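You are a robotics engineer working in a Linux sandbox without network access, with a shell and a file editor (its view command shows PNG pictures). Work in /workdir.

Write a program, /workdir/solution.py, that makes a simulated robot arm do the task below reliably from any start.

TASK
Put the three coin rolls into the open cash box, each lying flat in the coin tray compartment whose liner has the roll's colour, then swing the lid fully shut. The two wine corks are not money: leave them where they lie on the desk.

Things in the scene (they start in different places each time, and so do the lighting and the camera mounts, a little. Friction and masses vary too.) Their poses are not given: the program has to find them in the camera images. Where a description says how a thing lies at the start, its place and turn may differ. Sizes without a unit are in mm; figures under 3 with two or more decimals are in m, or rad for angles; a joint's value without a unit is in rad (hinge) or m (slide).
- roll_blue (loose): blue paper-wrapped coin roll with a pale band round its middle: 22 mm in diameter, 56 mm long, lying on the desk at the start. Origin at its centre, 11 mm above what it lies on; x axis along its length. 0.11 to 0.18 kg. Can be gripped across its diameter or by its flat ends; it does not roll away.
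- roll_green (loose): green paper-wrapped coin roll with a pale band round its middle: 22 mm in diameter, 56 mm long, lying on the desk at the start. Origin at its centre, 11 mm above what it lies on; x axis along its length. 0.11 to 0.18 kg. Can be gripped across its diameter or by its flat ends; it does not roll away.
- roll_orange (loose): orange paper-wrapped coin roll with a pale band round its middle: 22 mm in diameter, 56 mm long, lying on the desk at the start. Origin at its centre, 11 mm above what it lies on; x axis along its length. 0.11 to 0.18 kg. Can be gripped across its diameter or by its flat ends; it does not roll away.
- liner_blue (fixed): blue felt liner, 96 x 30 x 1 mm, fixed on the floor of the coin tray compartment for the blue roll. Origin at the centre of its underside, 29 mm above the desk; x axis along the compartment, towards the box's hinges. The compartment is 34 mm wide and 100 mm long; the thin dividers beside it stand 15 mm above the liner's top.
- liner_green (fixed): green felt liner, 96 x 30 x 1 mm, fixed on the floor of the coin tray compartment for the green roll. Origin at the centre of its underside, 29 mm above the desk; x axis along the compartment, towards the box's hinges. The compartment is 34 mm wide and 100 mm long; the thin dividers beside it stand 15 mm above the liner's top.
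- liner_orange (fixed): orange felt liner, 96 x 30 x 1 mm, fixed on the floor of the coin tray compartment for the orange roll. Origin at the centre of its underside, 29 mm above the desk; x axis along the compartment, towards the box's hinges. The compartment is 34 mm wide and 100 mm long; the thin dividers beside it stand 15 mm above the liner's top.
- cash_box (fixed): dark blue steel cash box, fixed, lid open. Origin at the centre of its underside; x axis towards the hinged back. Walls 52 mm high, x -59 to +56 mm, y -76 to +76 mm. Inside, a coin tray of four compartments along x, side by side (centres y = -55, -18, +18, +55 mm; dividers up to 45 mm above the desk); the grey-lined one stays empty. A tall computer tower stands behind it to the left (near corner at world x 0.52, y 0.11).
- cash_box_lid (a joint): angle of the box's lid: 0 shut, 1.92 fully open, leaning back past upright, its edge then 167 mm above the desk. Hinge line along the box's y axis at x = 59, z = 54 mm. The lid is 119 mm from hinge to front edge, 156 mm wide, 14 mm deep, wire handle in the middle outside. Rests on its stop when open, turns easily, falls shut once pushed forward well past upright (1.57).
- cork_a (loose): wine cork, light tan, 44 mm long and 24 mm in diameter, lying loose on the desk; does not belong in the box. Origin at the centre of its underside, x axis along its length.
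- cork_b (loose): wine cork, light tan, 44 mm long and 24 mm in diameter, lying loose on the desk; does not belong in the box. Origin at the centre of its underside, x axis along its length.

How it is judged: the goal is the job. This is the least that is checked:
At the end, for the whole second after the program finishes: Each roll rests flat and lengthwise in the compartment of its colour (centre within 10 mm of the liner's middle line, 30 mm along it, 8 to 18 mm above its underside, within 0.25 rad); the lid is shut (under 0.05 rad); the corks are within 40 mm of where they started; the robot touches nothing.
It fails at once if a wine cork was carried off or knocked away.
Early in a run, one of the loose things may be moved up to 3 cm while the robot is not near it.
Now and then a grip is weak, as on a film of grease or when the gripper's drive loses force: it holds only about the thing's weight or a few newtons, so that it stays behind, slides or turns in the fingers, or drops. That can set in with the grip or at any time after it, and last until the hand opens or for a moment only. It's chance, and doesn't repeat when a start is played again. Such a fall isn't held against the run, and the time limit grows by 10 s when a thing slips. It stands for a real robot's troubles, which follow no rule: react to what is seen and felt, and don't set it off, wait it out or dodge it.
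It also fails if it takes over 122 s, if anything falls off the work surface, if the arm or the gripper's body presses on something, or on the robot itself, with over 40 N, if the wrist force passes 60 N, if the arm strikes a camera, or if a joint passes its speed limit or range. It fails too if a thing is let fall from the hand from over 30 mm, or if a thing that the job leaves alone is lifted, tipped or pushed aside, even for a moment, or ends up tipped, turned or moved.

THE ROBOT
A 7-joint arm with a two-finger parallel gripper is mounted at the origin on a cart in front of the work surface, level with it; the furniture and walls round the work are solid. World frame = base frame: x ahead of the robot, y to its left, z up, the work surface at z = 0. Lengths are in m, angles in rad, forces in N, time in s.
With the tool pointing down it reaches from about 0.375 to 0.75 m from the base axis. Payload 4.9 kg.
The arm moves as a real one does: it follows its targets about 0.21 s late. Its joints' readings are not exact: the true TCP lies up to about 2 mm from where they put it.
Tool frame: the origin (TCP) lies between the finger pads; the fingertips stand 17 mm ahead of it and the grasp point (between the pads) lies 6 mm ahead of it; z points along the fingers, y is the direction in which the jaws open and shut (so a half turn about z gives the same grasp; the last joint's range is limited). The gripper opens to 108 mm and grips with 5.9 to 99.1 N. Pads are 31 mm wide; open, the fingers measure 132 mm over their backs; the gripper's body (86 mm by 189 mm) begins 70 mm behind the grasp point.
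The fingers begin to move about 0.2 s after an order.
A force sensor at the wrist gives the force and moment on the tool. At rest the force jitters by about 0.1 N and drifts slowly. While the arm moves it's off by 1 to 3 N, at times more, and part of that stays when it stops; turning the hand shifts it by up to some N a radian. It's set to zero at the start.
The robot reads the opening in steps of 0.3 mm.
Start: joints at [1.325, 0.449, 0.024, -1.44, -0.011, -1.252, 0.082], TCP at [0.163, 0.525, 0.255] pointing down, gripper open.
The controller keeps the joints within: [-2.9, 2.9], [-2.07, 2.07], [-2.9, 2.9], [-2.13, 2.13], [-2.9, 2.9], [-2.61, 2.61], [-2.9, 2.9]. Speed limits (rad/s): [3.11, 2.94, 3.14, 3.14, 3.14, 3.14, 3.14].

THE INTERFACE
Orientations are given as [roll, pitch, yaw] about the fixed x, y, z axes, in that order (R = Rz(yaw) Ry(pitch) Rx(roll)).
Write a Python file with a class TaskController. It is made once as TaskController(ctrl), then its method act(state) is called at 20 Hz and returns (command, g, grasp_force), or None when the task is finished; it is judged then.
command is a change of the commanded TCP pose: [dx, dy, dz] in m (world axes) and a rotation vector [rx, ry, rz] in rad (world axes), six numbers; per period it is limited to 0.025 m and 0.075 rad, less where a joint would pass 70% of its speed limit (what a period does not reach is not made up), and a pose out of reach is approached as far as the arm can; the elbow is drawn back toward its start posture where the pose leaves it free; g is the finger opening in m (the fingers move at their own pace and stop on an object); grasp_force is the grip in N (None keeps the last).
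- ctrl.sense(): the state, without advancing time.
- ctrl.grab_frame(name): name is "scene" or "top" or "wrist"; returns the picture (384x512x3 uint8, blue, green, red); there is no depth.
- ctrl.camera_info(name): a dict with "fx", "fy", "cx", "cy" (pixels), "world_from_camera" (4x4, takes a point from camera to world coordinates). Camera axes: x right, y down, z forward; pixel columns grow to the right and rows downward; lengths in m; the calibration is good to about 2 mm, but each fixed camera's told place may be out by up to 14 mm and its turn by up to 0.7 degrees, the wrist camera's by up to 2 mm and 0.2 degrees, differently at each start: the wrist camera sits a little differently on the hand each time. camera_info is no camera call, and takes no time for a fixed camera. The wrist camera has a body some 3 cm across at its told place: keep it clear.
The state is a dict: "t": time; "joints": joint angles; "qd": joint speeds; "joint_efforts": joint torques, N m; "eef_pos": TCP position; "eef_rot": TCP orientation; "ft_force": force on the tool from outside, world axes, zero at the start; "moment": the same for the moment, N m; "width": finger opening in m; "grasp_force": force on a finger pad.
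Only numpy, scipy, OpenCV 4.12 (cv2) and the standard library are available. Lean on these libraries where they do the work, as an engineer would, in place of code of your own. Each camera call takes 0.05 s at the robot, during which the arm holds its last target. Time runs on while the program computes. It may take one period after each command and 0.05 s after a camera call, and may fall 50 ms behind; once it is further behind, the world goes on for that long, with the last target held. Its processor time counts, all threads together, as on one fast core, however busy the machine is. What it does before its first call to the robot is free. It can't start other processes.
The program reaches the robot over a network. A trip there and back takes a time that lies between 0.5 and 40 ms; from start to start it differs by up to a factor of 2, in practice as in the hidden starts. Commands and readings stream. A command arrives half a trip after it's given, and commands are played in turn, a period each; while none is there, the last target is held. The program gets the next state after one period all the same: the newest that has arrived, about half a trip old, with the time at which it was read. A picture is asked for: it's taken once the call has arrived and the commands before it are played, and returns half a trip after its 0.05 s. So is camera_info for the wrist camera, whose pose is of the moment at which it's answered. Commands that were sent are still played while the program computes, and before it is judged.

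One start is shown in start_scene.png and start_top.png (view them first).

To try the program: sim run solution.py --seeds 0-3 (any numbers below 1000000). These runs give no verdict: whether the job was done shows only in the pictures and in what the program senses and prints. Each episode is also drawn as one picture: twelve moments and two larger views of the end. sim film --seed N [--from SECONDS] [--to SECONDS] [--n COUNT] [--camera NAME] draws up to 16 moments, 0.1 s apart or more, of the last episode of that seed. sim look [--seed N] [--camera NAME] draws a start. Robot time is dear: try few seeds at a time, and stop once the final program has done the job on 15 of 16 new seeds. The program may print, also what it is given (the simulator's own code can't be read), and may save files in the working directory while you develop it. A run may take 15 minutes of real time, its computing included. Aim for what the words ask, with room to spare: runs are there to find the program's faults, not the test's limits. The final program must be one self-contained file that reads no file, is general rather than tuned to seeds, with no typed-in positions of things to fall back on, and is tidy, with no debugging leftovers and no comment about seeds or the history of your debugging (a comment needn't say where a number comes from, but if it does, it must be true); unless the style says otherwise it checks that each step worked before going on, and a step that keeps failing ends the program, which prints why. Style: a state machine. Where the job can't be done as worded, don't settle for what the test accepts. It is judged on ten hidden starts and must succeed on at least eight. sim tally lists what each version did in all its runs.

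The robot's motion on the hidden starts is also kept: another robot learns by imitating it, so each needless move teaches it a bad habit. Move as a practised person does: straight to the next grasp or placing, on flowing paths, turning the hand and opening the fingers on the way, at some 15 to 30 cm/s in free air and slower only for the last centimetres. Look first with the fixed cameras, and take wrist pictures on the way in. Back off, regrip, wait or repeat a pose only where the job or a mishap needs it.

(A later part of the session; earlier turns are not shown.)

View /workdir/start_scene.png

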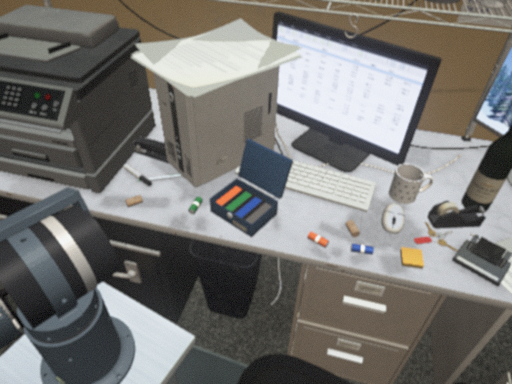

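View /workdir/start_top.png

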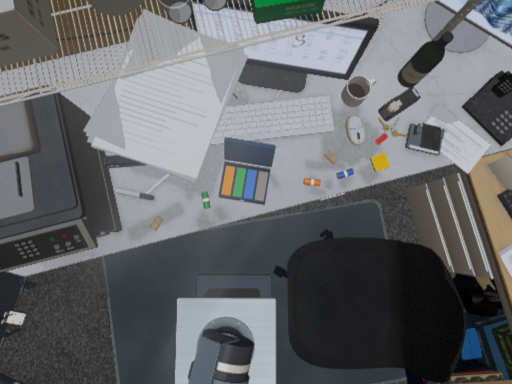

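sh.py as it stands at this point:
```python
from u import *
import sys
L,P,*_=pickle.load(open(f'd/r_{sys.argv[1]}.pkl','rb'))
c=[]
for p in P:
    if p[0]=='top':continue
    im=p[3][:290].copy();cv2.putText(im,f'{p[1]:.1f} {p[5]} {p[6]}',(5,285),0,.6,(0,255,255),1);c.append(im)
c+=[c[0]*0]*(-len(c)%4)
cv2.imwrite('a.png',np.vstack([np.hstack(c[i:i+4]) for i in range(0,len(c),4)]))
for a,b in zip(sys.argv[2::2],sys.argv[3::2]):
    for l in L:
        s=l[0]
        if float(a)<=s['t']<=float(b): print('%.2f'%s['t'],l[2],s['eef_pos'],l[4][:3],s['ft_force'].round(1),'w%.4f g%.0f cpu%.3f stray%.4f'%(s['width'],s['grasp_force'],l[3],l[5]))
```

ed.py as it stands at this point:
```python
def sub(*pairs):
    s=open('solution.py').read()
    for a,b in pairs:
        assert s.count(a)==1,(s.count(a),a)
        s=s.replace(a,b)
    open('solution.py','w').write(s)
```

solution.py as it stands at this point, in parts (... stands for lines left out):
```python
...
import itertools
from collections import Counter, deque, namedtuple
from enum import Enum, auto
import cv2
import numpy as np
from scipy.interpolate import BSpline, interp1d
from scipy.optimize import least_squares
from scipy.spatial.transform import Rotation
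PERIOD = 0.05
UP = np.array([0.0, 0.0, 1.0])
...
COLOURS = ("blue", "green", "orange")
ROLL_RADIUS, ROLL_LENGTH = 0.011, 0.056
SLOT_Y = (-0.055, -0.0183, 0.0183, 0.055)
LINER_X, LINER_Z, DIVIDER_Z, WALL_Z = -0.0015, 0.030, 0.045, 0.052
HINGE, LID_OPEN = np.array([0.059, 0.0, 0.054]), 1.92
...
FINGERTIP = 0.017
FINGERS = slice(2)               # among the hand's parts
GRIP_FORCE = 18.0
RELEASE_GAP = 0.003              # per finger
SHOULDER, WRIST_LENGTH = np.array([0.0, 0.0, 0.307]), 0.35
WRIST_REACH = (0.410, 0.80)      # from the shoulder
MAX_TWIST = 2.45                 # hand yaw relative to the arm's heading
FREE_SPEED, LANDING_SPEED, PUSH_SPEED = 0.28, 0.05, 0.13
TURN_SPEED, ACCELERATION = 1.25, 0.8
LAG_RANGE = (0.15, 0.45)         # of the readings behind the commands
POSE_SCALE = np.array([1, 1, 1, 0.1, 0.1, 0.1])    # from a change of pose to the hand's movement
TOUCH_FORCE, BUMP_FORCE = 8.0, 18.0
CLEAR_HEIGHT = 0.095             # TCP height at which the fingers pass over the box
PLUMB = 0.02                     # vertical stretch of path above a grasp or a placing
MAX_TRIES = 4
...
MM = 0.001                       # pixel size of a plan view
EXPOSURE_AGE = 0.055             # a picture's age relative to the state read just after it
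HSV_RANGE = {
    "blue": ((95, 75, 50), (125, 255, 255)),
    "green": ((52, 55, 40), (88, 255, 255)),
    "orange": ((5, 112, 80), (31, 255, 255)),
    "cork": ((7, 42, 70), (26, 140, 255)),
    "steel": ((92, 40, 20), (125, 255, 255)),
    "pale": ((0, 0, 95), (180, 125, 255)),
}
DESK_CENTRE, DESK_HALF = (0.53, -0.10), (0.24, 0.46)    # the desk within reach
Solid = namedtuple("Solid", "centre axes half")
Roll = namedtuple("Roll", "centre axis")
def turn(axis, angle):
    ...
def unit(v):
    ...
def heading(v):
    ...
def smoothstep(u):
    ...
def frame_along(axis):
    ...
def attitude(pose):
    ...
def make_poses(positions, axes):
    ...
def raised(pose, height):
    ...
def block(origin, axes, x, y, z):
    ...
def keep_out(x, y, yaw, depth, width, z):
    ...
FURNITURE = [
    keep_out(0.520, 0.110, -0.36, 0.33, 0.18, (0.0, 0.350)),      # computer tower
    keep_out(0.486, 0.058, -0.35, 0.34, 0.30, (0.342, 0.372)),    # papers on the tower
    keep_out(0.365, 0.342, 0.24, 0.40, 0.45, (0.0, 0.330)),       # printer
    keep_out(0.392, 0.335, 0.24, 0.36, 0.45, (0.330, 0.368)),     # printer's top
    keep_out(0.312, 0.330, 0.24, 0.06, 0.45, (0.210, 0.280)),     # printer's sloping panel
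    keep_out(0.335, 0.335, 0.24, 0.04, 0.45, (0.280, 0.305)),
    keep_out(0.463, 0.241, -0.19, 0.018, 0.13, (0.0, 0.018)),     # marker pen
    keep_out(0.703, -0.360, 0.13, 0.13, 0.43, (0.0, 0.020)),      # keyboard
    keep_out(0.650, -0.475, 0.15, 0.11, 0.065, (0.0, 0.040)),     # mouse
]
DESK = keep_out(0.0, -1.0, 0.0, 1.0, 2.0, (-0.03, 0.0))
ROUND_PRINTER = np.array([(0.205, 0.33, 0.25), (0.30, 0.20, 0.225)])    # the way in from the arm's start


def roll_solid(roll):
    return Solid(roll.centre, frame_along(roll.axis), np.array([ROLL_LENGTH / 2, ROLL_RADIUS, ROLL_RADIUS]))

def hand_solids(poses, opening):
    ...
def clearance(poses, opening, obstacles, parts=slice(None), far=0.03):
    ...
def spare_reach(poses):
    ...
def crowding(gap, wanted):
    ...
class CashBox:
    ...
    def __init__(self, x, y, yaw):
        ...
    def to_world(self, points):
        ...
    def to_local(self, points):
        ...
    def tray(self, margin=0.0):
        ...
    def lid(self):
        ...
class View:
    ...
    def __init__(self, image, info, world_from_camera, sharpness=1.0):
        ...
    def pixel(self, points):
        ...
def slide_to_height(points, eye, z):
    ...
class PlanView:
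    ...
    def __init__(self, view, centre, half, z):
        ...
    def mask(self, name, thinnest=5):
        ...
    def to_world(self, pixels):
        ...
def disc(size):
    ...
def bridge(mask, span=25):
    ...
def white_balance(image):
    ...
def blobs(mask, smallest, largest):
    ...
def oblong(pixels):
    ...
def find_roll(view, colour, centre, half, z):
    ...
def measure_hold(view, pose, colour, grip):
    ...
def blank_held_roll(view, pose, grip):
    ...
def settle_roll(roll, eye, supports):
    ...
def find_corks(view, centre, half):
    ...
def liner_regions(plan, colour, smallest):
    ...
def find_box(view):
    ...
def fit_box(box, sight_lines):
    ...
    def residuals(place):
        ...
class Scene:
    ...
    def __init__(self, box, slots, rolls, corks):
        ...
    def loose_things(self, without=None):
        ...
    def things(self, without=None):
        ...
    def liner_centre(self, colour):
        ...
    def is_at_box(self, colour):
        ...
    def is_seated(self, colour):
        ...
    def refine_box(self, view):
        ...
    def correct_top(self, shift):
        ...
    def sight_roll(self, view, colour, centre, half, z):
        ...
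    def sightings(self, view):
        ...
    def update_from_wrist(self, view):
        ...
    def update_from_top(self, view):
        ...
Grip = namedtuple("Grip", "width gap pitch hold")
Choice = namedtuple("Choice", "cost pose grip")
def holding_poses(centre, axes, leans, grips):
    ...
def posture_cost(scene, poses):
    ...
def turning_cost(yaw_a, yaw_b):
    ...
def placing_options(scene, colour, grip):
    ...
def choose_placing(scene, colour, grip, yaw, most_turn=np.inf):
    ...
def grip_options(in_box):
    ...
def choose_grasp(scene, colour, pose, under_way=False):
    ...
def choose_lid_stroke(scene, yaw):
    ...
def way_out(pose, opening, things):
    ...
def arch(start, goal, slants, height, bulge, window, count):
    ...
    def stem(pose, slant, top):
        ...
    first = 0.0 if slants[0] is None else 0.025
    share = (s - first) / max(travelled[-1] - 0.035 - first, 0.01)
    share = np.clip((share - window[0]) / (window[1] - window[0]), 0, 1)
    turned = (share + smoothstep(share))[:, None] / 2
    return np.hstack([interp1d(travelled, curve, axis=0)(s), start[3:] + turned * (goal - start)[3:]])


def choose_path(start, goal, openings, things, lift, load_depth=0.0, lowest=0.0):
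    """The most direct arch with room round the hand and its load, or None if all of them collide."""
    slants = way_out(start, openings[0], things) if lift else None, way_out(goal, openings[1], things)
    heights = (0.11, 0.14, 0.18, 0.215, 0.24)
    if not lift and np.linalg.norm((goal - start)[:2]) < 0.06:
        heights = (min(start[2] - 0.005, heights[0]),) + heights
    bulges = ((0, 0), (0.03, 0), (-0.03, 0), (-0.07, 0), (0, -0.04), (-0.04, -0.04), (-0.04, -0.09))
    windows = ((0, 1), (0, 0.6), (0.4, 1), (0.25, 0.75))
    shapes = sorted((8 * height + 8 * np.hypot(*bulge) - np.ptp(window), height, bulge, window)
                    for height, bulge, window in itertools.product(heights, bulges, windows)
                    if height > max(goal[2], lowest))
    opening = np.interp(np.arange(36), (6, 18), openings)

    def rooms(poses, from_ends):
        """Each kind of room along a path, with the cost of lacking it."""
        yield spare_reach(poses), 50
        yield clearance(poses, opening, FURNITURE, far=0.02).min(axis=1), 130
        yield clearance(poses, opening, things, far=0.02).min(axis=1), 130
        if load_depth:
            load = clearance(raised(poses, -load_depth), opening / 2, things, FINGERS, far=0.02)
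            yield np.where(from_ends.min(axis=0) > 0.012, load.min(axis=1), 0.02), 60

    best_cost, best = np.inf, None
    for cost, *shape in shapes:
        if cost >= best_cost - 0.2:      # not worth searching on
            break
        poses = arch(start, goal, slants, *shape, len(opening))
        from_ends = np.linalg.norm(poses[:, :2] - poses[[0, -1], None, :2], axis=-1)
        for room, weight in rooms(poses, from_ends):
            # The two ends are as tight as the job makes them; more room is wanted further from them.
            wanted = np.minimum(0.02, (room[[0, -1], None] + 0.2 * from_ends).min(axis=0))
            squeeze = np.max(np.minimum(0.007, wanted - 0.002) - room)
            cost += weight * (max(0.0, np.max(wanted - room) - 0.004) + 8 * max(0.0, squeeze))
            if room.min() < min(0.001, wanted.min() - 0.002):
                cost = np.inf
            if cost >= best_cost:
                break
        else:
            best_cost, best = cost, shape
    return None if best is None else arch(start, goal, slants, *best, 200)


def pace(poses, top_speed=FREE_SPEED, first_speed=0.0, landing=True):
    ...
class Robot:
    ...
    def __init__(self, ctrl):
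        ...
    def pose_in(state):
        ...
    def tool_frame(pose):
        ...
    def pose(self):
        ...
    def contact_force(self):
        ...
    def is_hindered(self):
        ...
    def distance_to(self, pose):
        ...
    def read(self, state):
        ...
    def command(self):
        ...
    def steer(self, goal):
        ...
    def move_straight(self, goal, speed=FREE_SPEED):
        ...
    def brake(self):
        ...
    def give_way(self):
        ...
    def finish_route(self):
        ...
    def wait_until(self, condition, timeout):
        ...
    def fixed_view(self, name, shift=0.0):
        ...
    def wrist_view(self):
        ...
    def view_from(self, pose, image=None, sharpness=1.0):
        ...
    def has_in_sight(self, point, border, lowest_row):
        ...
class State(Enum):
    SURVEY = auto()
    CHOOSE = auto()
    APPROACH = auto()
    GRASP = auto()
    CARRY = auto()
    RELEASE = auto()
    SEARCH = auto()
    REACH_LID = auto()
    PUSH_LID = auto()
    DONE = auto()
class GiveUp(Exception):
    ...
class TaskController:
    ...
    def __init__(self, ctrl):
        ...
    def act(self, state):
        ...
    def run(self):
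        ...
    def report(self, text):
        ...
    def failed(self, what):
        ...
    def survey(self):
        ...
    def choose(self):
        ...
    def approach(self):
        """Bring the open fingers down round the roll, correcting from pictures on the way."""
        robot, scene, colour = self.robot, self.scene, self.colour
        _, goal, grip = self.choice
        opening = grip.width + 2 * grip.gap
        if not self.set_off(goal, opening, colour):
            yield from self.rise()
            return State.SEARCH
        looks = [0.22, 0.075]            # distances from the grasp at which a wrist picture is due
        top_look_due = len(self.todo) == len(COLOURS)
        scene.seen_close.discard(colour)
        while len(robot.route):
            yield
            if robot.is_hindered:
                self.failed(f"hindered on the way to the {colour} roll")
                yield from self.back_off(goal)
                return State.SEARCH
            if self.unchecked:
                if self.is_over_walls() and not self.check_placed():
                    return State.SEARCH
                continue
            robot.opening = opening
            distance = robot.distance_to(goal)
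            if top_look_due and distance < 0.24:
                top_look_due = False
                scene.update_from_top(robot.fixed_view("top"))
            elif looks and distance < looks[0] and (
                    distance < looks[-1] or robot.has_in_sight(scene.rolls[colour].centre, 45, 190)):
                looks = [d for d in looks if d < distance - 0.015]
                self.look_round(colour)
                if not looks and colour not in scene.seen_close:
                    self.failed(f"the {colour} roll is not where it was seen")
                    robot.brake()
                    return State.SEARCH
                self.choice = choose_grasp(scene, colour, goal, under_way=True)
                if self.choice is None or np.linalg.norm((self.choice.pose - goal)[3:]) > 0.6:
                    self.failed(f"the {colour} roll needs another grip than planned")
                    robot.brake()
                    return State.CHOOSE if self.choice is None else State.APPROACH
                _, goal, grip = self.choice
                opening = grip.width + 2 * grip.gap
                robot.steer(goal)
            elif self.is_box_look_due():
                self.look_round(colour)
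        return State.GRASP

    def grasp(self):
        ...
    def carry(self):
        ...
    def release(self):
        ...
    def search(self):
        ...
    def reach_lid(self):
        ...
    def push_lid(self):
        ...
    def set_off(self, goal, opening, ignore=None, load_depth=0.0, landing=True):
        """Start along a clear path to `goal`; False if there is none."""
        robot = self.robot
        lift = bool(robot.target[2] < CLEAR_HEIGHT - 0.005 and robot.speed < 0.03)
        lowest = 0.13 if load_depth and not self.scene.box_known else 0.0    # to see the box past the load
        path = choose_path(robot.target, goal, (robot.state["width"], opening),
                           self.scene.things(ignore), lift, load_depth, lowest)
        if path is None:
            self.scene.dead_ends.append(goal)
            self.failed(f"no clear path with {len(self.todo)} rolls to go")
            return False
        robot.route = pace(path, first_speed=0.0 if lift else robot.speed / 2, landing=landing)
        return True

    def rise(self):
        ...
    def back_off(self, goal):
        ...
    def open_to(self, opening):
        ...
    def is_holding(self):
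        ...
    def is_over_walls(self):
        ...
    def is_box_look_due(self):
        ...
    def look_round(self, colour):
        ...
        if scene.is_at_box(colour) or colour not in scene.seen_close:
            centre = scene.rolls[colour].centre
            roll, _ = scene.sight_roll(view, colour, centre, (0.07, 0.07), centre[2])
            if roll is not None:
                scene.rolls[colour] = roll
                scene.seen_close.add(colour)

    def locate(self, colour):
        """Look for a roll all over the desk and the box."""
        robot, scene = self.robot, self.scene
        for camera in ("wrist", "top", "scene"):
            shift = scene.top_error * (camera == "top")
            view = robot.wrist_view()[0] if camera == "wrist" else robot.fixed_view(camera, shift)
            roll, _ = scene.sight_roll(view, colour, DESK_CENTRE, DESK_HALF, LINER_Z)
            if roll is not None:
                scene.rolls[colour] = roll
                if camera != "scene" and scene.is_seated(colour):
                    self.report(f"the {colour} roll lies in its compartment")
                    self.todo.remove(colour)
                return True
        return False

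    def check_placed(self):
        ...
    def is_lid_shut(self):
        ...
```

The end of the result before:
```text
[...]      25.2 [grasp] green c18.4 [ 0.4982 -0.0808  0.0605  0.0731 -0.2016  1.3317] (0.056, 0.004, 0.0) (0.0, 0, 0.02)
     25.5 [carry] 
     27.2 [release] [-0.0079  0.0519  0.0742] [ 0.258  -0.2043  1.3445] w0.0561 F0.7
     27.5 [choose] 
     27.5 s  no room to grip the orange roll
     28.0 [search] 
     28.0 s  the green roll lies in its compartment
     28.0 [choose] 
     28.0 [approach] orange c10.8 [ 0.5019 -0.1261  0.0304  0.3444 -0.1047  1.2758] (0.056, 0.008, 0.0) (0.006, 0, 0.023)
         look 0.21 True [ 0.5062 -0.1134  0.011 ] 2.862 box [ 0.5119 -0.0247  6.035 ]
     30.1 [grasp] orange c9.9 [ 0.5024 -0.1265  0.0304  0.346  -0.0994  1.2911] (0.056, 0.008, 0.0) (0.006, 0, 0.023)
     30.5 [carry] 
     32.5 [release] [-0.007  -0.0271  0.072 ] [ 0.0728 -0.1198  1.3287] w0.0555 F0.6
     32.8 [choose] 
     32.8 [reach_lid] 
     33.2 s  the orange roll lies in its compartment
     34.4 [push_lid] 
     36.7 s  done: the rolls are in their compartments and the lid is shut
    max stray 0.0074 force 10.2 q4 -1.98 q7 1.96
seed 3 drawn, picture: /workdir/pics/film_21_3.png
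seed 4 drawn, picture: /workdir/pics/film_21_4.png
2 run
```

```bash
cd /workdir; python3 sh.py 47892; sim film --seed 3 --from 4.6 --to 6.1 --n 8 --camera scene
```

View /workdir/a.png

View /workdir/pics/film_21_3.png

```text
picture: /workdir/pics/part_1_3.png
```

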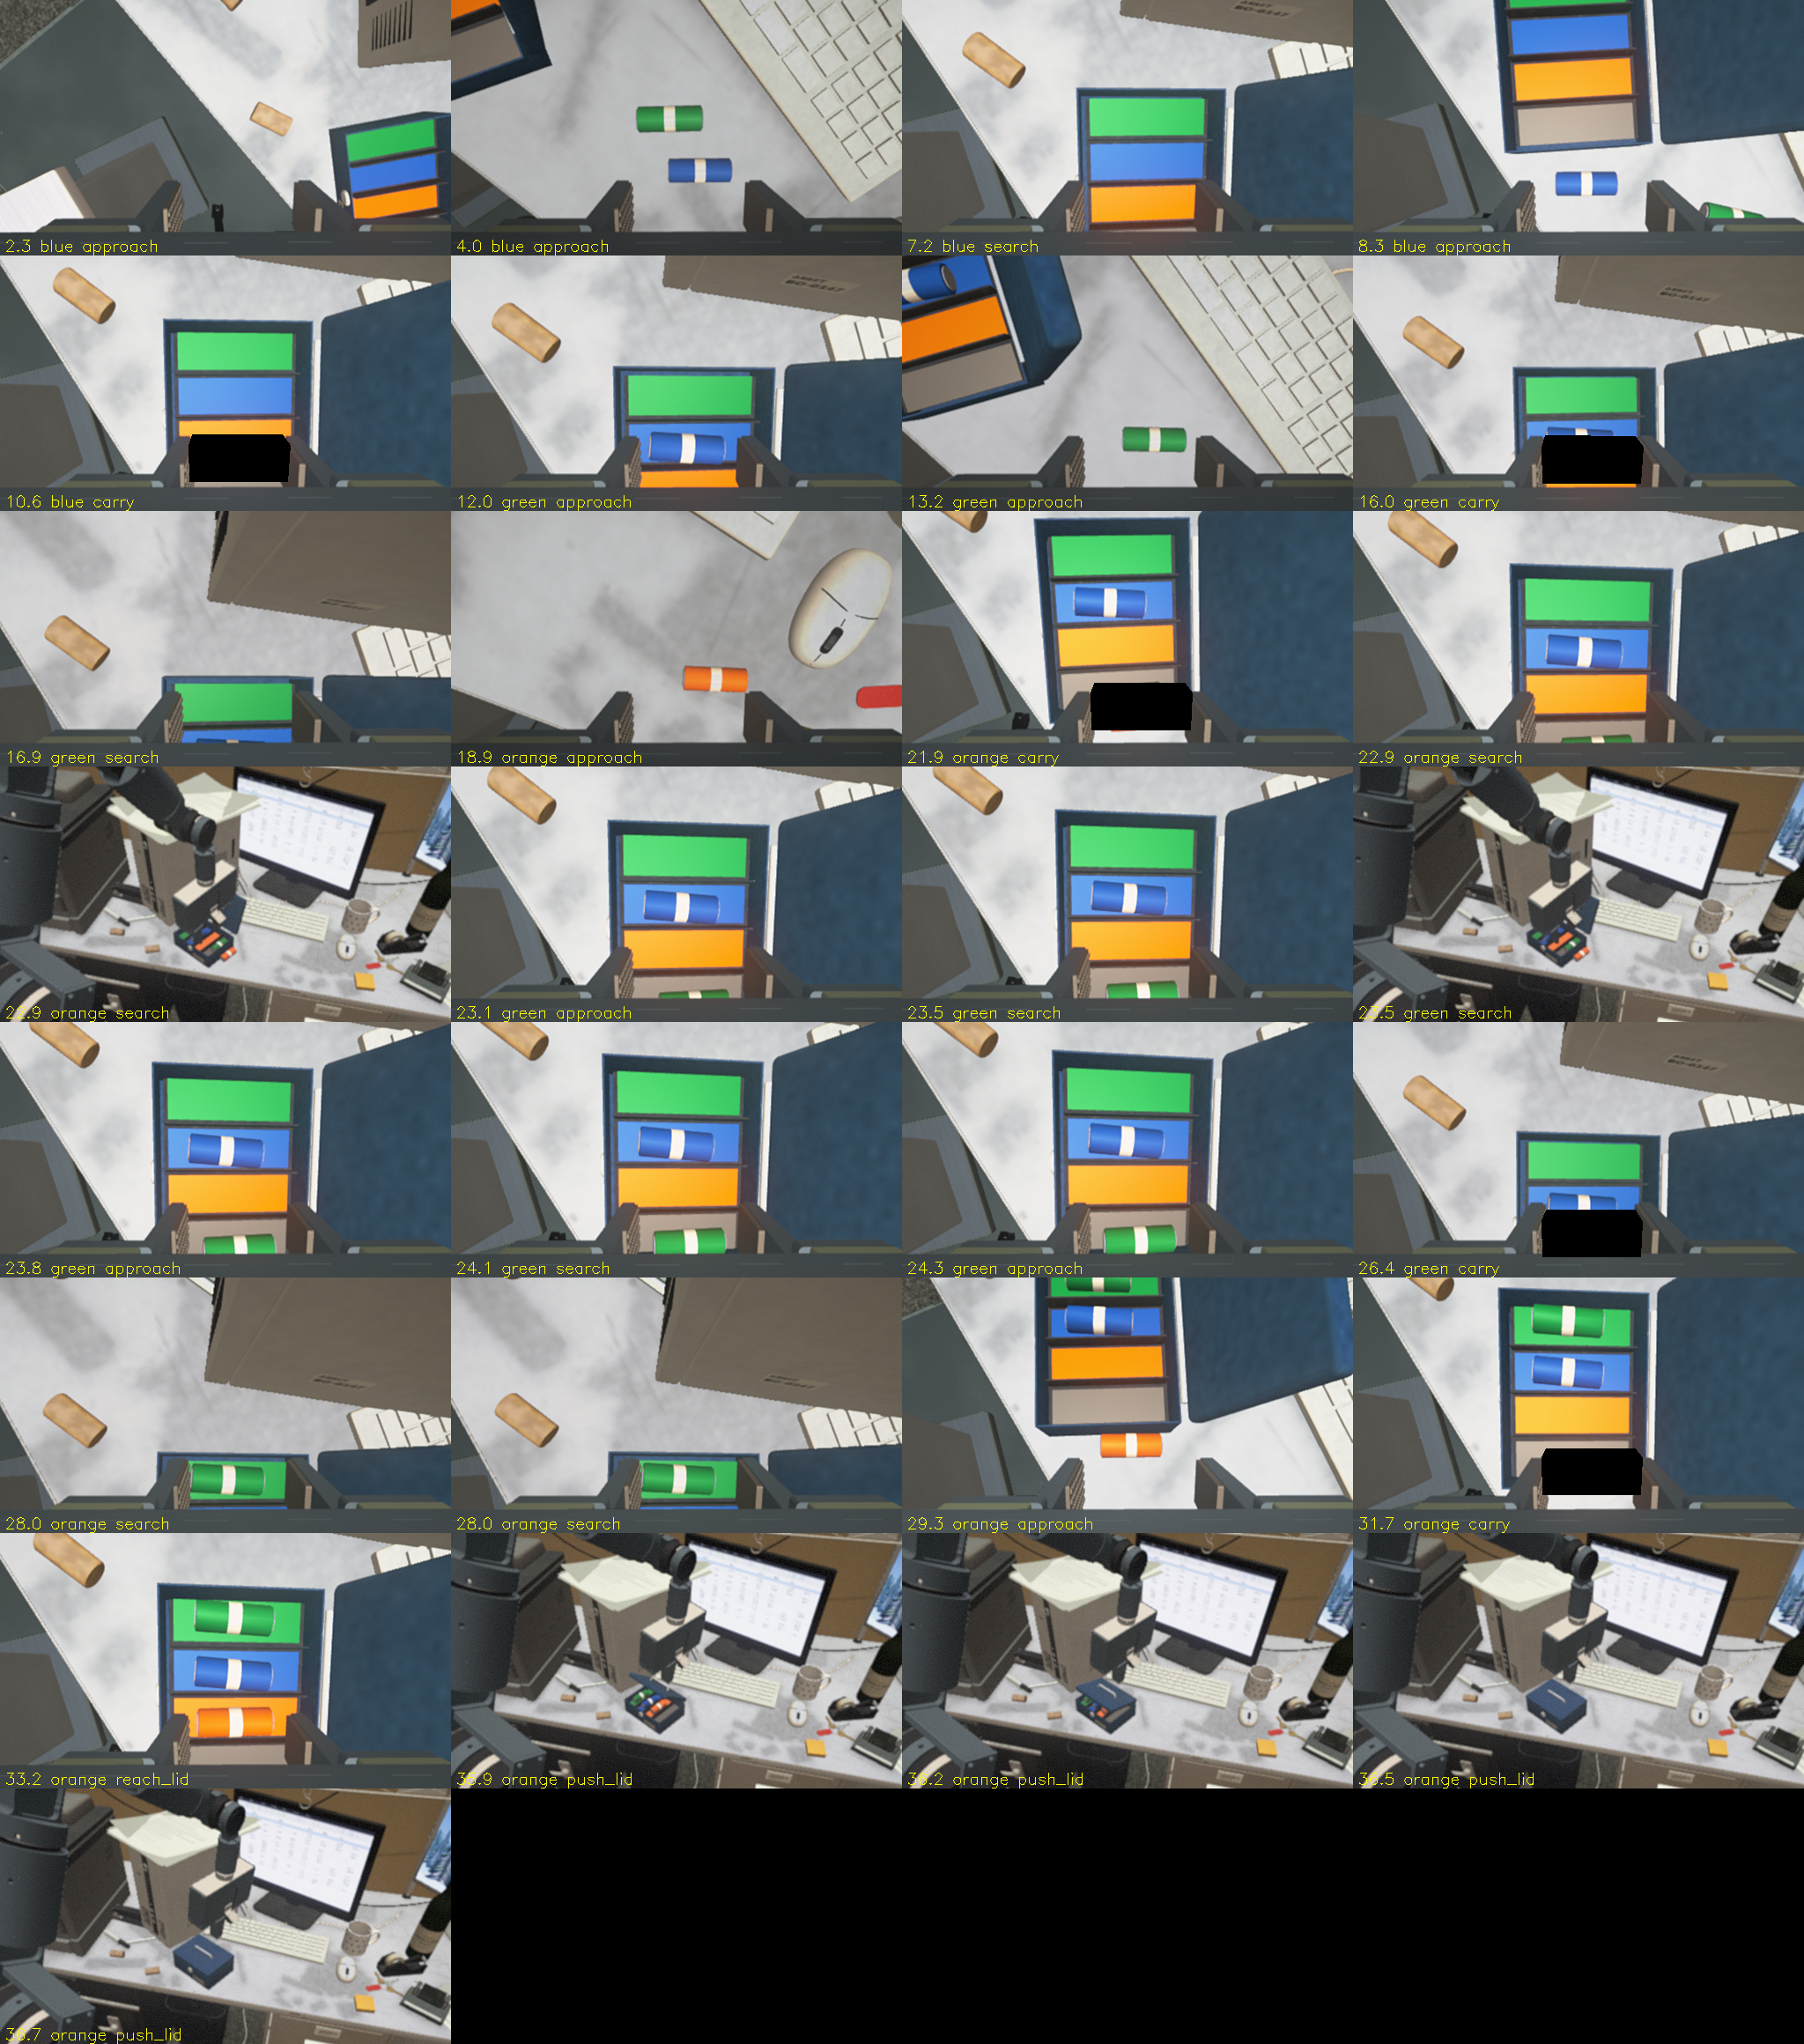

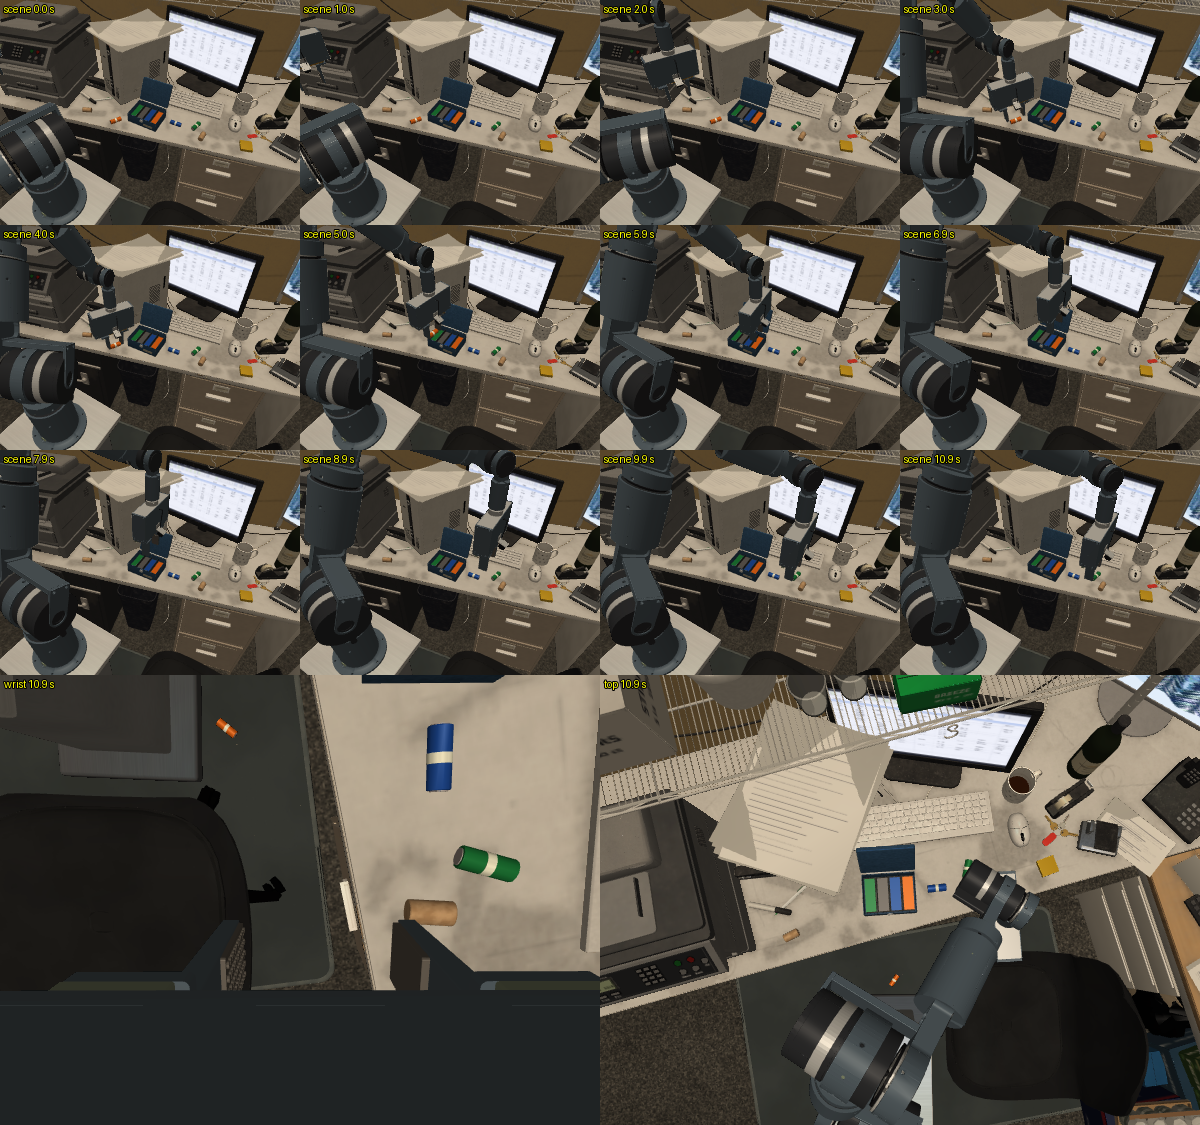

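```bash
cd /workdir; python3 - <<'E'
from ed import sub
sub(("keep_out(0.0, -1.0, 0.0, 1.0, 2.0, (-0.03, 0.0))","keep_out(0.570, -0.710, 0.25, 0.70, 1.50, (-0.03, 0.0))"),
("load.min(axis=1), 0.02), 60\n","load.min(axis=1), 0.02), 60\n            from_edge = (poses[:, :3] - DESK.centre) @ DESK.axes[:, 0] + DESK.half[0]\n            yield np.maximum(0.008, 0.01 + from_edge / 6), 100       # a load is safest well over the desk\n"),
("heights = (0.11, 0.14,","heights = (0.102, 0.135,"),
("things, lift, load_depth=0.0, lowest=0.0):","things, lift, load_depth=0.0):"),
('''windows)
                    if height > max(goal[2], lowest))''','''windows) if height > goal[2])'''),
("lift, load_depth, lowest)\n","lift, load_depth)\n"),
("        lowest = 0.13 if load_depth and not self.scene.box_known else 0.0    # to see the box past the load\n",""),
('''                if not looks and colour not in scene.seen_close:
                    self.failed(f"the {colour} roll is not where it was seen")
                    robot.brake()
                    return State.SEARCH
''','''                if not looks and colour not in scene.seen_close and not (yield from self.look_closer(colour)):
                    self.failed(f"the {colour} roll is not where it was seen")
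                    robot.brake()
                    return State.SEARCH
'''),
("    def locate(",'''    def look_closer(self, colour):
        """Look again from just above a roll that the hand hid; True if it shows now."""
        robot = self.robot
        near = np.linalg.norm((robot.route - robot.route[-1:])[:, :3], axis=1) < 0.025
        robot.route, rest = robot.route[~near], robot.route[near]
        yield from robot.finish_route()
        self.look_round(colour)
        robot.route = np.vstack([robot.target, rest])
        return colour in self.scene.seen_close

    def locate('''),
)
E
sed -n '/^class Robot/,$p' solution.py; python3 -m pyflakes solution.py; awk 'length>120' solution.py
```

```bash
cd /workdir; export OMP_NUM_THREADS=1; for i in 0 1 2 3; do python3 st.py $((i*60)) $((i*60+60)) > d/st$i.txt 2>&1 & done; wait; cat d/st?.txt | cut -c1-170 | grep -vE 'tight \w+ 0.00[234]'
```

```text
class Robot:
    """The arm, the gripper and the cameras. Methods that take time are generators, one step a period."""

    def __init__(self, ctrl):
        self.ctrl = ctrl
        self.cameras = {name: ctrl.camera_info(name) for name in ("top", "scene", "wrist")}
        self.state = ctrl.sense()
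        self.target = self.pose
        self.opening = self.state["width"]
        self.speed = 0.0
        self.last_look = 0.0
        self.route = np.empty((0, 6))
        self.forces = deque([self.state["ft_force"]], maxlen=20)
        self.trail = deque([(-1.0, self.target)], maxlen=16)     # the targets lately sent, with their times
        self.stray = 0.0                                         # the hand's distance from that trail
        self.slack = np.zeros(6)                                 # correction due with the next command
        self.tool_from_camera = (np.linalg.inv(self.tool_frame(self.pose))
                                 @ self.cameras["wrist"]["world_from_camera"])

    @staticmethod
    def pose_in(state):
        return make_poses(np.array([state["eef_pos"]]), turn("xyz", [state["eef_rot"]]))[0]

    @staticmethod
    def tool_frame(pose):
        frame = np.eye(4)
        frame[:3, :3], frame[:3, 3] = attitude(pose).as_matrix(), pose[:3]
        return frame

    @property
    def pose(self):
        return self.pose_in(self.state)

    @property
    def contact_force(self):
        """The wrist force less its slowly changing offset."""
        return np.linalg.norm(self.forces[-1] - np.median(self.forces, axis=0))

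    @property
    def is_hindered(self):
        return self.contact_force > BUMP_FORCE or self.stray > 0.018

    def distance_to(self, pose):
        return np.linalg.norm(self.state["eef_pos"] - pose[:3])

    def read(self, state):
        """Take in a state, and make up by degrees for any part of the commands that the arm has dropped."""
        self.state = state
        self.forces.append(state["ft_force"])
        times, targets = zip(*self.trail)
        moments = state["t"] - np.linspace(*LAG_RANGE, 60)
        due = np.column_stack([np.interp(moments, times, column) for column in np.transpose(targets)])
        errors = due - self.pose
        sizes = np.linalg.norm(errors * POSE_SCALE, axis=1)
        self.stray = sizes.min()
        excess = self.stray - 0.001 - 0.06 * np.linalg.norm((due[0] - due[-1]) * POSE_SCALE)
        if excess > 0 and self.contact_force < TOUCH_FORCE / 2:
            self.slack = 0.1 * excess / self.stray * errors[sizes.argmin()]

    def command(self):
        """The next step along the route."""
        if len(self.route):
            self.target, self.route = self.route[0], self.route[1:]
        last = self.trail[-1][1] - self.slack
        shift = self.target[:3] - last[:3]
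        spin = (attitude(self.target) * attitude(last).inv()).as_rotvec()
        self.trail.append((self.ctrl.sense()["t"], self.target))
        self.speed, self.slack = np.linalg.norm(shift) / PERIOD, np.zeros(6)
        return np.r_[shift, spin], self.opening, GRIP_FORCE

    def steer(self, goal):
        """Bend the rest of the route so that it ends on `goal`, well before it gets there."""
        route = self.route if len(self.route) else self.target[None]
        change = goal - route[-1]
        needed = int(np.max(np.abs(change) / np.repeat([0.003, 0.03], 3))) + 1
        spare = np.count_nonzero(np.linalg.norm((route - route[-1])[:, :3], axis=1) > 0.015)
        route = np.pad(route, ((max(0, needed - spare), 0), (0, 0)), "edge")
        periods = np.clip(spare, needed, 2 * needed + 4)
        self.route = route + change * smoothstep(np.arange(1, len(route) + 1) / periods)[:, None]

    def move_straight(self, goal, speed=FREE_SPEED):
        self.route = pace(np.linspace(self.target, goal, 60), speed, landing=False)

    def brake(self):
        """Slow to a stop within the route's next two steps."""
        if len(self.route) > 2:
            self.route = self.target + np.outer((0.4, 0.7, 0.9, 1.0), self.route[1] - self.target)

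    def give_way(self):
        """Take the target back to where the hand is, to relieve a contact."""
        periods = int(np.max(np.abs(self.pose - self.target) / np.repeat([0.015, 0.05], 3))) + 1
        self.route = np.linspace(self.target, raised(self.pose, 0.001), periods + 1)[1:]

    def finish_route(self):
        while len(self.route):
            yield
        yield from self.wait_until(lambda: self.distance_to(self.target) < 0.003, 0.6)

    def wait_until(self, condition, timeout):
        deadline = self.state["t"] + timeout
        while not condition():
            if self.state["t"] > deadline:
                return False
            yield
        return True

    def fixed_view(self, name, shift=0.0):
        """A picture from a fixed camera, its told place corrected by `shift`."""
        frame = np.array(self.cameras[name]["world_from_camera"])
        frame[:3, 3] += shift
        return View(white_balance(self.ctrl.grab_frame(name)), self.cameras[name], frame)

    def wrist_view(self):
        """A wrist picture and the hand's pose at the moment it was taken."""
        image = self.ctrl.grab_frame("wrist")
        after = self.ctrl.sense()
        self.last_look = after["t"]
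        velocity = (self.pose_in(after) - self.pose) / max(after["t"] - self.state["t"], 0.01)
        pose = self.pose_in(after) - EXPOSURE_AGE * velocity
        sweep = np.linalg.norm(velocity * [1, 1, 0.2, 0.1, 0.1, 0.12])
        return self.view_from(pose, white_balance(image), 1 / (1 + 20 * sweep)), pose

    def view_from(self, pose, image=None, sharpness=1.0):
        return View(image, self.cameras["wrist"], self.tool_frame(pose) @ self.tool_from_camera, sharpness)

    def has_in_sight(self, point, border, lowest_row):
        """Whether a point is well inside the wrist picture, above the fingers."""
        u, v = self.view_from(self.pose).pixel(point)
        return border < u < 2 * self.cameras["wrist"]["cx"] - border and border < v < lowest_row


# ---------------------------------------------------------------- state machine

class State(Enum):
    SURVEY = auto()
    CHOOSE = auto()
    APPROACH = auto()
    GRASP = auto()
    CARRY = auto()
    RELEASE = auto()
    SEARCH = auto()
    REACH_LID = auto()
    PUSH_LID = auto()
    DONE = auto()


class GiveUp(Exception):
    """A step cannot be done, or keeps failing."""


class TaskController:
    """Each state is a method that runs over some periods and returns the next state."""

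    def __init__(self, ctrl):
        cv2.setNumThreads(1)
        self.robot = Robot(ctrl)
        self.scene = None
        self.todo = list(COLOURS)
        self.colour = None               # the roll being worked on
        self.choice = None               # its grasp
        self.unchecked = None            # a roll let go but not yet seen in its compartment
        self.stroke_end = None           # where the push on the lid ends
        self.failures = Counter()
        self.machine = self.run()

    def act(self, state):
        self.robot.read(state)
        try:
            next(self.machine)
        except StopIteration:
            return None
        except GiveUp as reason:
            self.report(f"giving up: {reason}")
            return None
        return self.robot.command()

    def run(self):
        handlers = {
            State.SURVEY: self.survey, State.CHOOSE: self.choose, State.APPROACH: self.approach,
            State.GRASP: self.grasp, State.CARRY: self.carry, State.RELEASE: self.release,
            State.SEARCH: self.search, State.REACH_LID: self.reach_lid, State.PUSH_LID: self.push_lid,
        }
        state = State.SURVEY
        while state is not State.DONE:
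            state = yield from handlers[state]()
        self.report("done: the rolls are in their compartments and the lid is shut")

    def report(self, text):
        print(f"{self.robot.state['t']:5.1f} s  {text}")

    def failed(self, what):
        self.report(what)
        self.failures[what] += 1
        if self.failures[what] >= MAX_TRIES:
            raise GiveUp(f"{what} ({MAX_TRIES} times)")

    # States

    def survey(self):
        """Find the box, the rolls and the corks from above."""
        view = self.robot.fixed_view("top")
        box = find_box(view)
        rolls = {c: find_roll(view, c, DESK_CENTRE, DESK_HALF, ROLL_RADIUS)[0] for c in COLOURS}
        if box is None or any(roll is None for roll in rolls.values()):
            self.failed("the top camera does not show the box and all three rolls")
            yield
            return State.SURVEY
        self.scene = Scene(*box, rolls, list(find_corks(view, DESK_CENTRE, DESK_HALF)))
        return State.CHOOSE

    def choose(self):
        """Take the roll that is nearest and easiest to get at next; with none left, the lid."""
        if not self.todo:
            return State.REACH_LID
        robot, options = self.robot, []
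        for colour in self.todo:
            choice = choose_grasp(self.scene, colour, robot.target)
            if choice is not None:
                options.append((choice.cost + 12 * robot.distance_to(choice.pose), colour, choice))
        if not options:
            self.colour = self.todo[0]
            self.failed(f"no room to grip the {self.colour} roll")
            yield from self.rise()
            return State.SEARCH
        _, self.colour, self.choice = min(options)
        return State.APPROACH

    def approach(self):
        """Bring the open fingers down round the roll, correcting from pictures on the way."""
        robot, scene, colour = self.robot, self.scene, self.colour
        _, goal, grip = self.choice
        opening = grip.width + 2 * grip.gap
        if not self.set_off(goal, opening, colour):
            yield from self.rise()
            return State.SEARCH
        looks = [0.22, 0.075]            # distances from the grasp at which a wrist picture is due
        top_look_due = len(self.todo) == len(COLOURS)
        scene.seen_close.discard(colour)
        while len(robot.route):
            yield
            if robot.is_hindered:
                self.failed(f"hindered on the way to the {colour} roll")
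                yield from self.back_off(goal)
                return State.SEARCH
            if self.unchecked:
                if self.is_over_walls() and not self.check_placed():
                    return State.SEARCH
                continue
            robot.opening = opening
            distance = robot.distance_to(goal)
            if top_look_due and distance < 0.24:
                top_look_due = False
                scene.update_from_top(robot.fixed_view("top"))
            elif looks and distance < looks[0] and (
                    distance < looks[-1] or robot.has_in_sight(scene.rolls[colour].centre, 45, 190)):
                looks = [d for d in looks if d < distance - 0.015]
                self.look_round(colour)
                if not looks and colour not in scene.seen_close and not (yield from self.look_closer(colour)):
                    self.failed(f"the {colour} roll is not where it was seen")
                    robot.brake()
                    return State.SEARCH
                self.choice = choose_grasp(scene, colour, goal, under_way=True)
                if self.choice is None or np.linalg.norm((self.choice.pose - goal)[3:]) > 0.6:
                    self.failed(f"the {colour} roll needs another grip than planned")
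                    robot.brake()
                    return State.CHOOSE if self.choice is None else State.APPROACH
                _, goal, grip = self.choice
                opening = grip.width + 2 * grip.gap
                robot.steer(goal)
            elif self.is_box_look_due():
                self.look_round(colour)
        return State.GRASP

    def grasp(self):
        """Close on the roll and check its width between the pads."""
        robot, width = self.robot, self.choice.grip.width
        if not (yield from robot.wait_until(lambda: robot.distance_to(robot.target) < 0.009, 0.6)):
            self.failed(f"the hand did not get down to the {self.colour} roll")
            yield from self.back_off(robot.target)
            return State.SEARCH
        robot.opening = 0.0
        yield from robot.wait_until(
            lambda: robot.state["grasp_force"] > GRIP_FORCE / 2 or robot.state["width"] < width - 0.005, 0.9)
        if self.is_holding():
            del self.scene.rolls[self.colour]
            return State.CARRY
        self.failed(f"the grip on the {self.colour} roll missed")
        yield from self.open_to(max(width, robot.state["width"]) + 2 * self.choice.grip.gap)
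        yield from self.rise()
        return State.SEARCH

    def carry(self):
        """Take the roll to its compartment and lower it in, watching the grip all the way."""
        robot, scene, colour, grip = self.robot, self.scene, self.colour, self.choice.grip
        goal = choose_placing(scene, colour, grip, robot.target[5])
        if goal is None:
            raise GiveUp(f"no room for the hand at the {colour} compartment")
        if not self.set_off(goal, grip.width, colour, grip.hold[2] + ROLL_RADIUS - FINGERTIP):
            yield from self.rise()
            return State.CARRY
        start, looked, deadline = robot.target, False, np.inf
        while robot.distance_to(goal) > 0.004 or len(robot.route):
            yield
            distance = robot.distance_to(goal)
            if not self.is_holding():
                self.failed(f"the {colour} roll slipped")
                robot.brake()
                yield from self.open_to(grip.width + 2 * grip.gap)
                return State.SEARCH
            if robot.distance_to(start) < 0.002 and robot.distance_to(robot.target) < 0.02:
                continue                 # the grip itself presses on the desk at first
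            if distance < 0.009 and robot.contact_force > TOUCH_FORCE:
                self.report(f"touched down {distance * 1000:.0f} mm early")
                robot.give_way()
                break
            if not len(robot.route):
                deadline = min(deadline, robot.state["t"] + 1.0)
            if robot.is_hindered or robot.state["t"] > deadline:
                self.failed(f"stopped short of the {colour} compartment")
                yield from self.back_off(goal)
                return State.CARRY
            if not looked and (distance < 0.06 or self.is_box_look_due()):
                looked = distance < 0.07
                view, pose = robot.wrist_view()
                grip = measure_hold(view, pose, colour, grip)
                blank_held_roll(view, pose, grip)
                scene.refine_box(view)
                revised = choose_placing(scene, colour, grip, goal[5], most_turn=0.5)
                goal = goal if revised is None else revised
                robot.steer(goal)
        return State.RELEASE

    def release(self):
        """Open just enough to free the roll. Its seat is checked as the hand leaves."""
        self.robot.opening = self.choice.grip.width + 2 * RELEASE_GAP
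        yield
        self.scene.update_from_top(self.robot.fixed_view("top"))
        if not (yield from self.open_to(self.robot.opening)):
            self.failed("the fingers have no room to open")
            self.robot.move_straight(raised(self.robot.target, 0.004))
            return State.RELEASE
        centre = self.scene.liner_centre(self.colour) + ROLL_RADIUS * UP
        self.scene.rolls[self.colour] = Roll(centre, self.scene.box.axes[:, 0])
        self.scene.placings.clear()
        self.todo.remove(self.colour)
        self.unchecked = self.colour
        return State.CHOOSE

    def search(self):
        """Find a roll that is not where it should be, moving the hand only if no camera shows it."""
        robot, scene, colour = self.robot, self.scene, self.colour
        yield from self.rise()
        if self.unchecked and not self.check_placed():
            return State.SEARCH
        here = robot.target[:3]
        aside = scene.box.to_world((-0.10, -0.25 if here[1] > scene.box.origin[1] - 0.12 else 0.0, 0.21))
        for spot in (None, np.array([min(here[0], 0.5) - 0.04, here[1], 0.21]), aside):
            if spot is not None:
                yaw = heading(spot) + np.clip(robot.target[5] - heading(spot), -MAX_TWIST, MAX_TWIST)
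                if not self.set_off(np.r_[spot, 0, 0, yaw], robot.opening, colour, landing=False):
                    continue
                yield from robot.finish_route()
            if self.locate(colour):
                return State.CHOOSE
        raise GiveUp(f"no camera shows the {colour} roll")

    def reach_lid(self):
        """Bring the shut fingers over the lid and down behind its top edge."""
        robot = self.robot
        start, self.stroke_end = choose_lid_stroke(self.scene, robot.target[5])
        if not self.set_off(start, 0.0, landing=False):
            yield from self.rise()
            return State.REACH_LID
        while len(robot.route):
            yield
            if robot.is_hindered:
                self.failed("hindered on the way to the lid")
                yield from self.back_off(start)
                return State.REACH_LID
            if not self.unchecked:
                robot.opening = 0.0
            elif self.is_over_walls() and not self.check_placed():
                return State.SEARCH
        return State.PUSH_LID

    def push_lid(self):
        """Draw the lid forward past upright and see that it has fallen shut."""
        robot, start = self.robot, self.robot.target
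        robot.move_straight(self.stroke_end, PUSH_SPEED)
        while len(robot.route):
            yield
            if robot.is_hindered:
                self.failed("the lid does not give")
                yield from self.back_off(start)
                return State.REACH_LID
        yield from robot.finish_route()
        was_shut = False
        for _ in range(8):
            yield from [None] * 4
            shut = self.is_lid_shut()
            if shut and was_shut:        # twice, so that the lid has come to rest
                return State.DONE
            was_shut = shut
        self.failed("the lid is still open")
        return State.REACH_LID

    # Moves shared by the states

    def set_off(self, goal, opening, ignore=None, load_depth=0.0, landing=True):
        """Start along a clear path to `goal`; False if there is none."""
        robot = self.robot
        lift = bool(robot.target[2] < CLEAR_HEIGHT - 0.005 and robot.speed < 0.03)
        path = choose_path(robot.target, goal, (robot.state["width"], opening),
                           self.scene.things(ignore), lift, load_depth)
        if path is None:
            self.scene.dead_ends.append(goal)
            self.failed(f"no clear path with {len(self.todo)} rolls to go")
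            return False
        robot.route = pace(path, first_speed=0.0 if lift else robot.speed / 2, landing=landing)
        return True

    def rise(self):
        """Come to rest with the fingers clear of everything that lies on the desk."""
        robot = self.robot
        while len(robot.route):
            yield
        if robot.target[2] < CLEAR_HEIGHT - 0.002:
            slant = way_out(robot.target, robot.state["width"], self.scene.things(self.colour))
            climb = np.linspace(0, CLEAR_HEIGHT - robot.target[2], 40)[:, None]
            poses = raised(robot.target, climb)
            poses[:, :2] += slant[:2] * np.maximum(0.0, climb - PLUMB)
            robot.route = pace(poses, landing=False)
        yield from robot.finish_route()

    def back_off(self, goal):
        self.scene.dead_ends.append(goal)
        self.robot.give_way()
        yield from self.rise()

    def open_to(self, opening):
        robot = self.robot
        robot.opening = opening
        return (yield from robot.wait_until(lambda: robot.state["width"] > opening - 0.002, 1.0))

    # Checks shared by the states

    def is_holding(self):
        return abs(self.robot.state["width"] - self.choice.grip.width) < 0.004

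    def is_over_walls(self):
        return self.robot.state["eef_pos"][2] - FINGERTIP > WALL_Z + 0.015

    def is_box_look_due(self):
        """Whether to take a passing picture of a box that the wrist camera has yet to measure."""
        robot, scene = self.robot, self.scene
        return (not scene.box_known and robot.state["t"] > robot.last_look + 0.6
                and any(robot.has_in_sight(scene.liner_centre(c), 65, 170) for c in COLOURS))

    def look_round(self, colour):
        """Update the scene from a wrist picture."""
        scene, (view, _) = self.scene, self.robot.wrist_view()
        scene.refine_box(view)
        scene.update_from_wrist(view)
        if scene.is_at_box(colour) or colour not in scene.seen_close:
            centre = scene.rolls[colour].centre
            roll, _ = scene.sight_roll(view, colour, centre, (0.07, 0.07), centre[2])
            if roll is not None:
                scene.rolls[colour] = roll
                scene.seen_close.add(colour)

    def look_closer(self, colour):
        """Look again from just above a roll that the hand hid; True if it shows now."""
        robot = self.robot
        near = np.linalg.norm((robot.route - robot.route[-1:])[:, :3], axis=1) < 0.025
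        robot.route, rest = robot.route[~near], robot.route[near]
        yield from robot.finish_route()
        self.look_round(colour)
        robot.route = np.vstack([robot.target, rest])
        return colour in self.scene.seen_close

    def locate(self, colour):
        """Look for a roll all over the desk and the box."""
        robot, scene = self.robot, self.scene
        for camera in ("wrist", "top", "scene"):
            shift = scene.top_error * (camera == "top")
            view = robot.wrist_view()[0] if camera == "wrist" else robot.fixed_view(camera, shift)
            roll, _ = scene.sight_roll(view, colour, DESK_CENTRE, DESK_HALF, LINER_Z)
            if roll is not None:
                scene.rolls[colour] = roll
                if camera != "scene" and scene.is_seated(colour):
                    self.report(f"the {colour} roll lies in its compartment")
                    self.todo.remove(colour)
                return True
        return False

    def check_placed(self):
        """See that the roll just let go is seated; if not, make it the job in hand again."""
        scene, colour, self.unchecked = self.scene, self.unchecked, None
        view, _ = self.robot.wrist_view()
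        scene.refine_box(view)
        roll, _ = scene.sight_roll(view, colour, scene.liner_centre(colour), (0.07, 0.07), LINER_Z + ROLL_RADIUS)
        if roll is not None:
            scene.rolls[colour] = roll
            if scene.is_seated(colour):
                self.report(f"the {colour} roll lies in its compartment")
                return True
        self.failed(f"the {colour} roll is not seen seated")
        self.robot.brake()
        self.todo.append(colour)
        self.colour = colour
        return False

    def is_lid_shut(self):
        """From the front, none of the box's green and orange contents shows, and the lid's steel does."""
        box = self.scene.box
        plan = PlanView(self.robot.fixed_view("scene"), box.origin, (0.10, 0.10), WALL_Z)
        contents = cv2.countNonZero(plan.mask("green") | plan.mask("orange"))
        return contents < 30 and cv2.countNonZero(plan.mask("steel")) > 8000
    cost = posture_cost(scene, poses) + 150 * (rise - rises[0]) + 6 * crowding(lid_gap, 0.008) + 6 * crowding(room, 0.016)
```

```text
cpu [0.0184 0.0662 0.2294] ends 0.7277777777777777 drop [array([0.006, 0.009, 0.012]), array([0.011, 0.017, 0.022])] gap [0.0053 0.0065 0.0074]
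63 tight app 0.0011 [ 0.5323 -0.0588  0.0698  0.1028 -0.0969 -1.5385] [ 0.4674  0.1466  0.0319  0.0123 -0.2397  0.0514] [0, 104, 1]
113 NOGRIP [(array([0.4123, 0.2987, 0.011 ]), array([-0.1843,  0.3066,  0.011 ]), np.float64(1.9806719675440687))]
cpu [0.0163 0.0681 0.2403] ends 0.7262569832402235 drop [array([0.006, 0.007, 0.012]), array([0.01 , 0.017, 0.024])] gap [0.0046 0.0065 0.0074]
142 tight app 0.0005 [ 0.5116  0.0251  0.0724  0.1497 -0.1922  1.2787] [ 0.6054 -0.2125  0.0276 -0.0354  0.3583  0.0985] [17, 172, 1]
142 tight carry -0.0 [ 0.6054 -0.2125  0.0276 -0.0354  0.3583  0.0985] [ 0.5029 -0.0018  0.0676  0.1497 -0.1922  1.2787] [17, 26, 1]
cpu [0.019  0.0668 0.2128] ends 0.7277777777777777 drop [array([0.006, 0.009, 0.014]), array([0.011, 0.017, 0.023])] gap [0.0042 0.0065 0.0074]
184 NOGRIP [(array([0.3902, 0.2734, 0.011 ]), array([-0.2142,  0.2332,  0.011 ]), np.float64(2.132221875179597))]
230 tight app -0.0009 [ 0.5283  0.0366  0.0724  0.148  -0.1935 -1.8716] [ 0.3881  0.2336  0.0309  0.0252 -0.1173  0.2116] [0, 53, 1]
cpu [0.0168 0.0601 0.2056] ends 0.7653631284916201 drop [array([0.006, 0.007, 0.012]), array([0.01 , 0.017, 0.023])] gap [0.0035 0.0065 0.0074]
```

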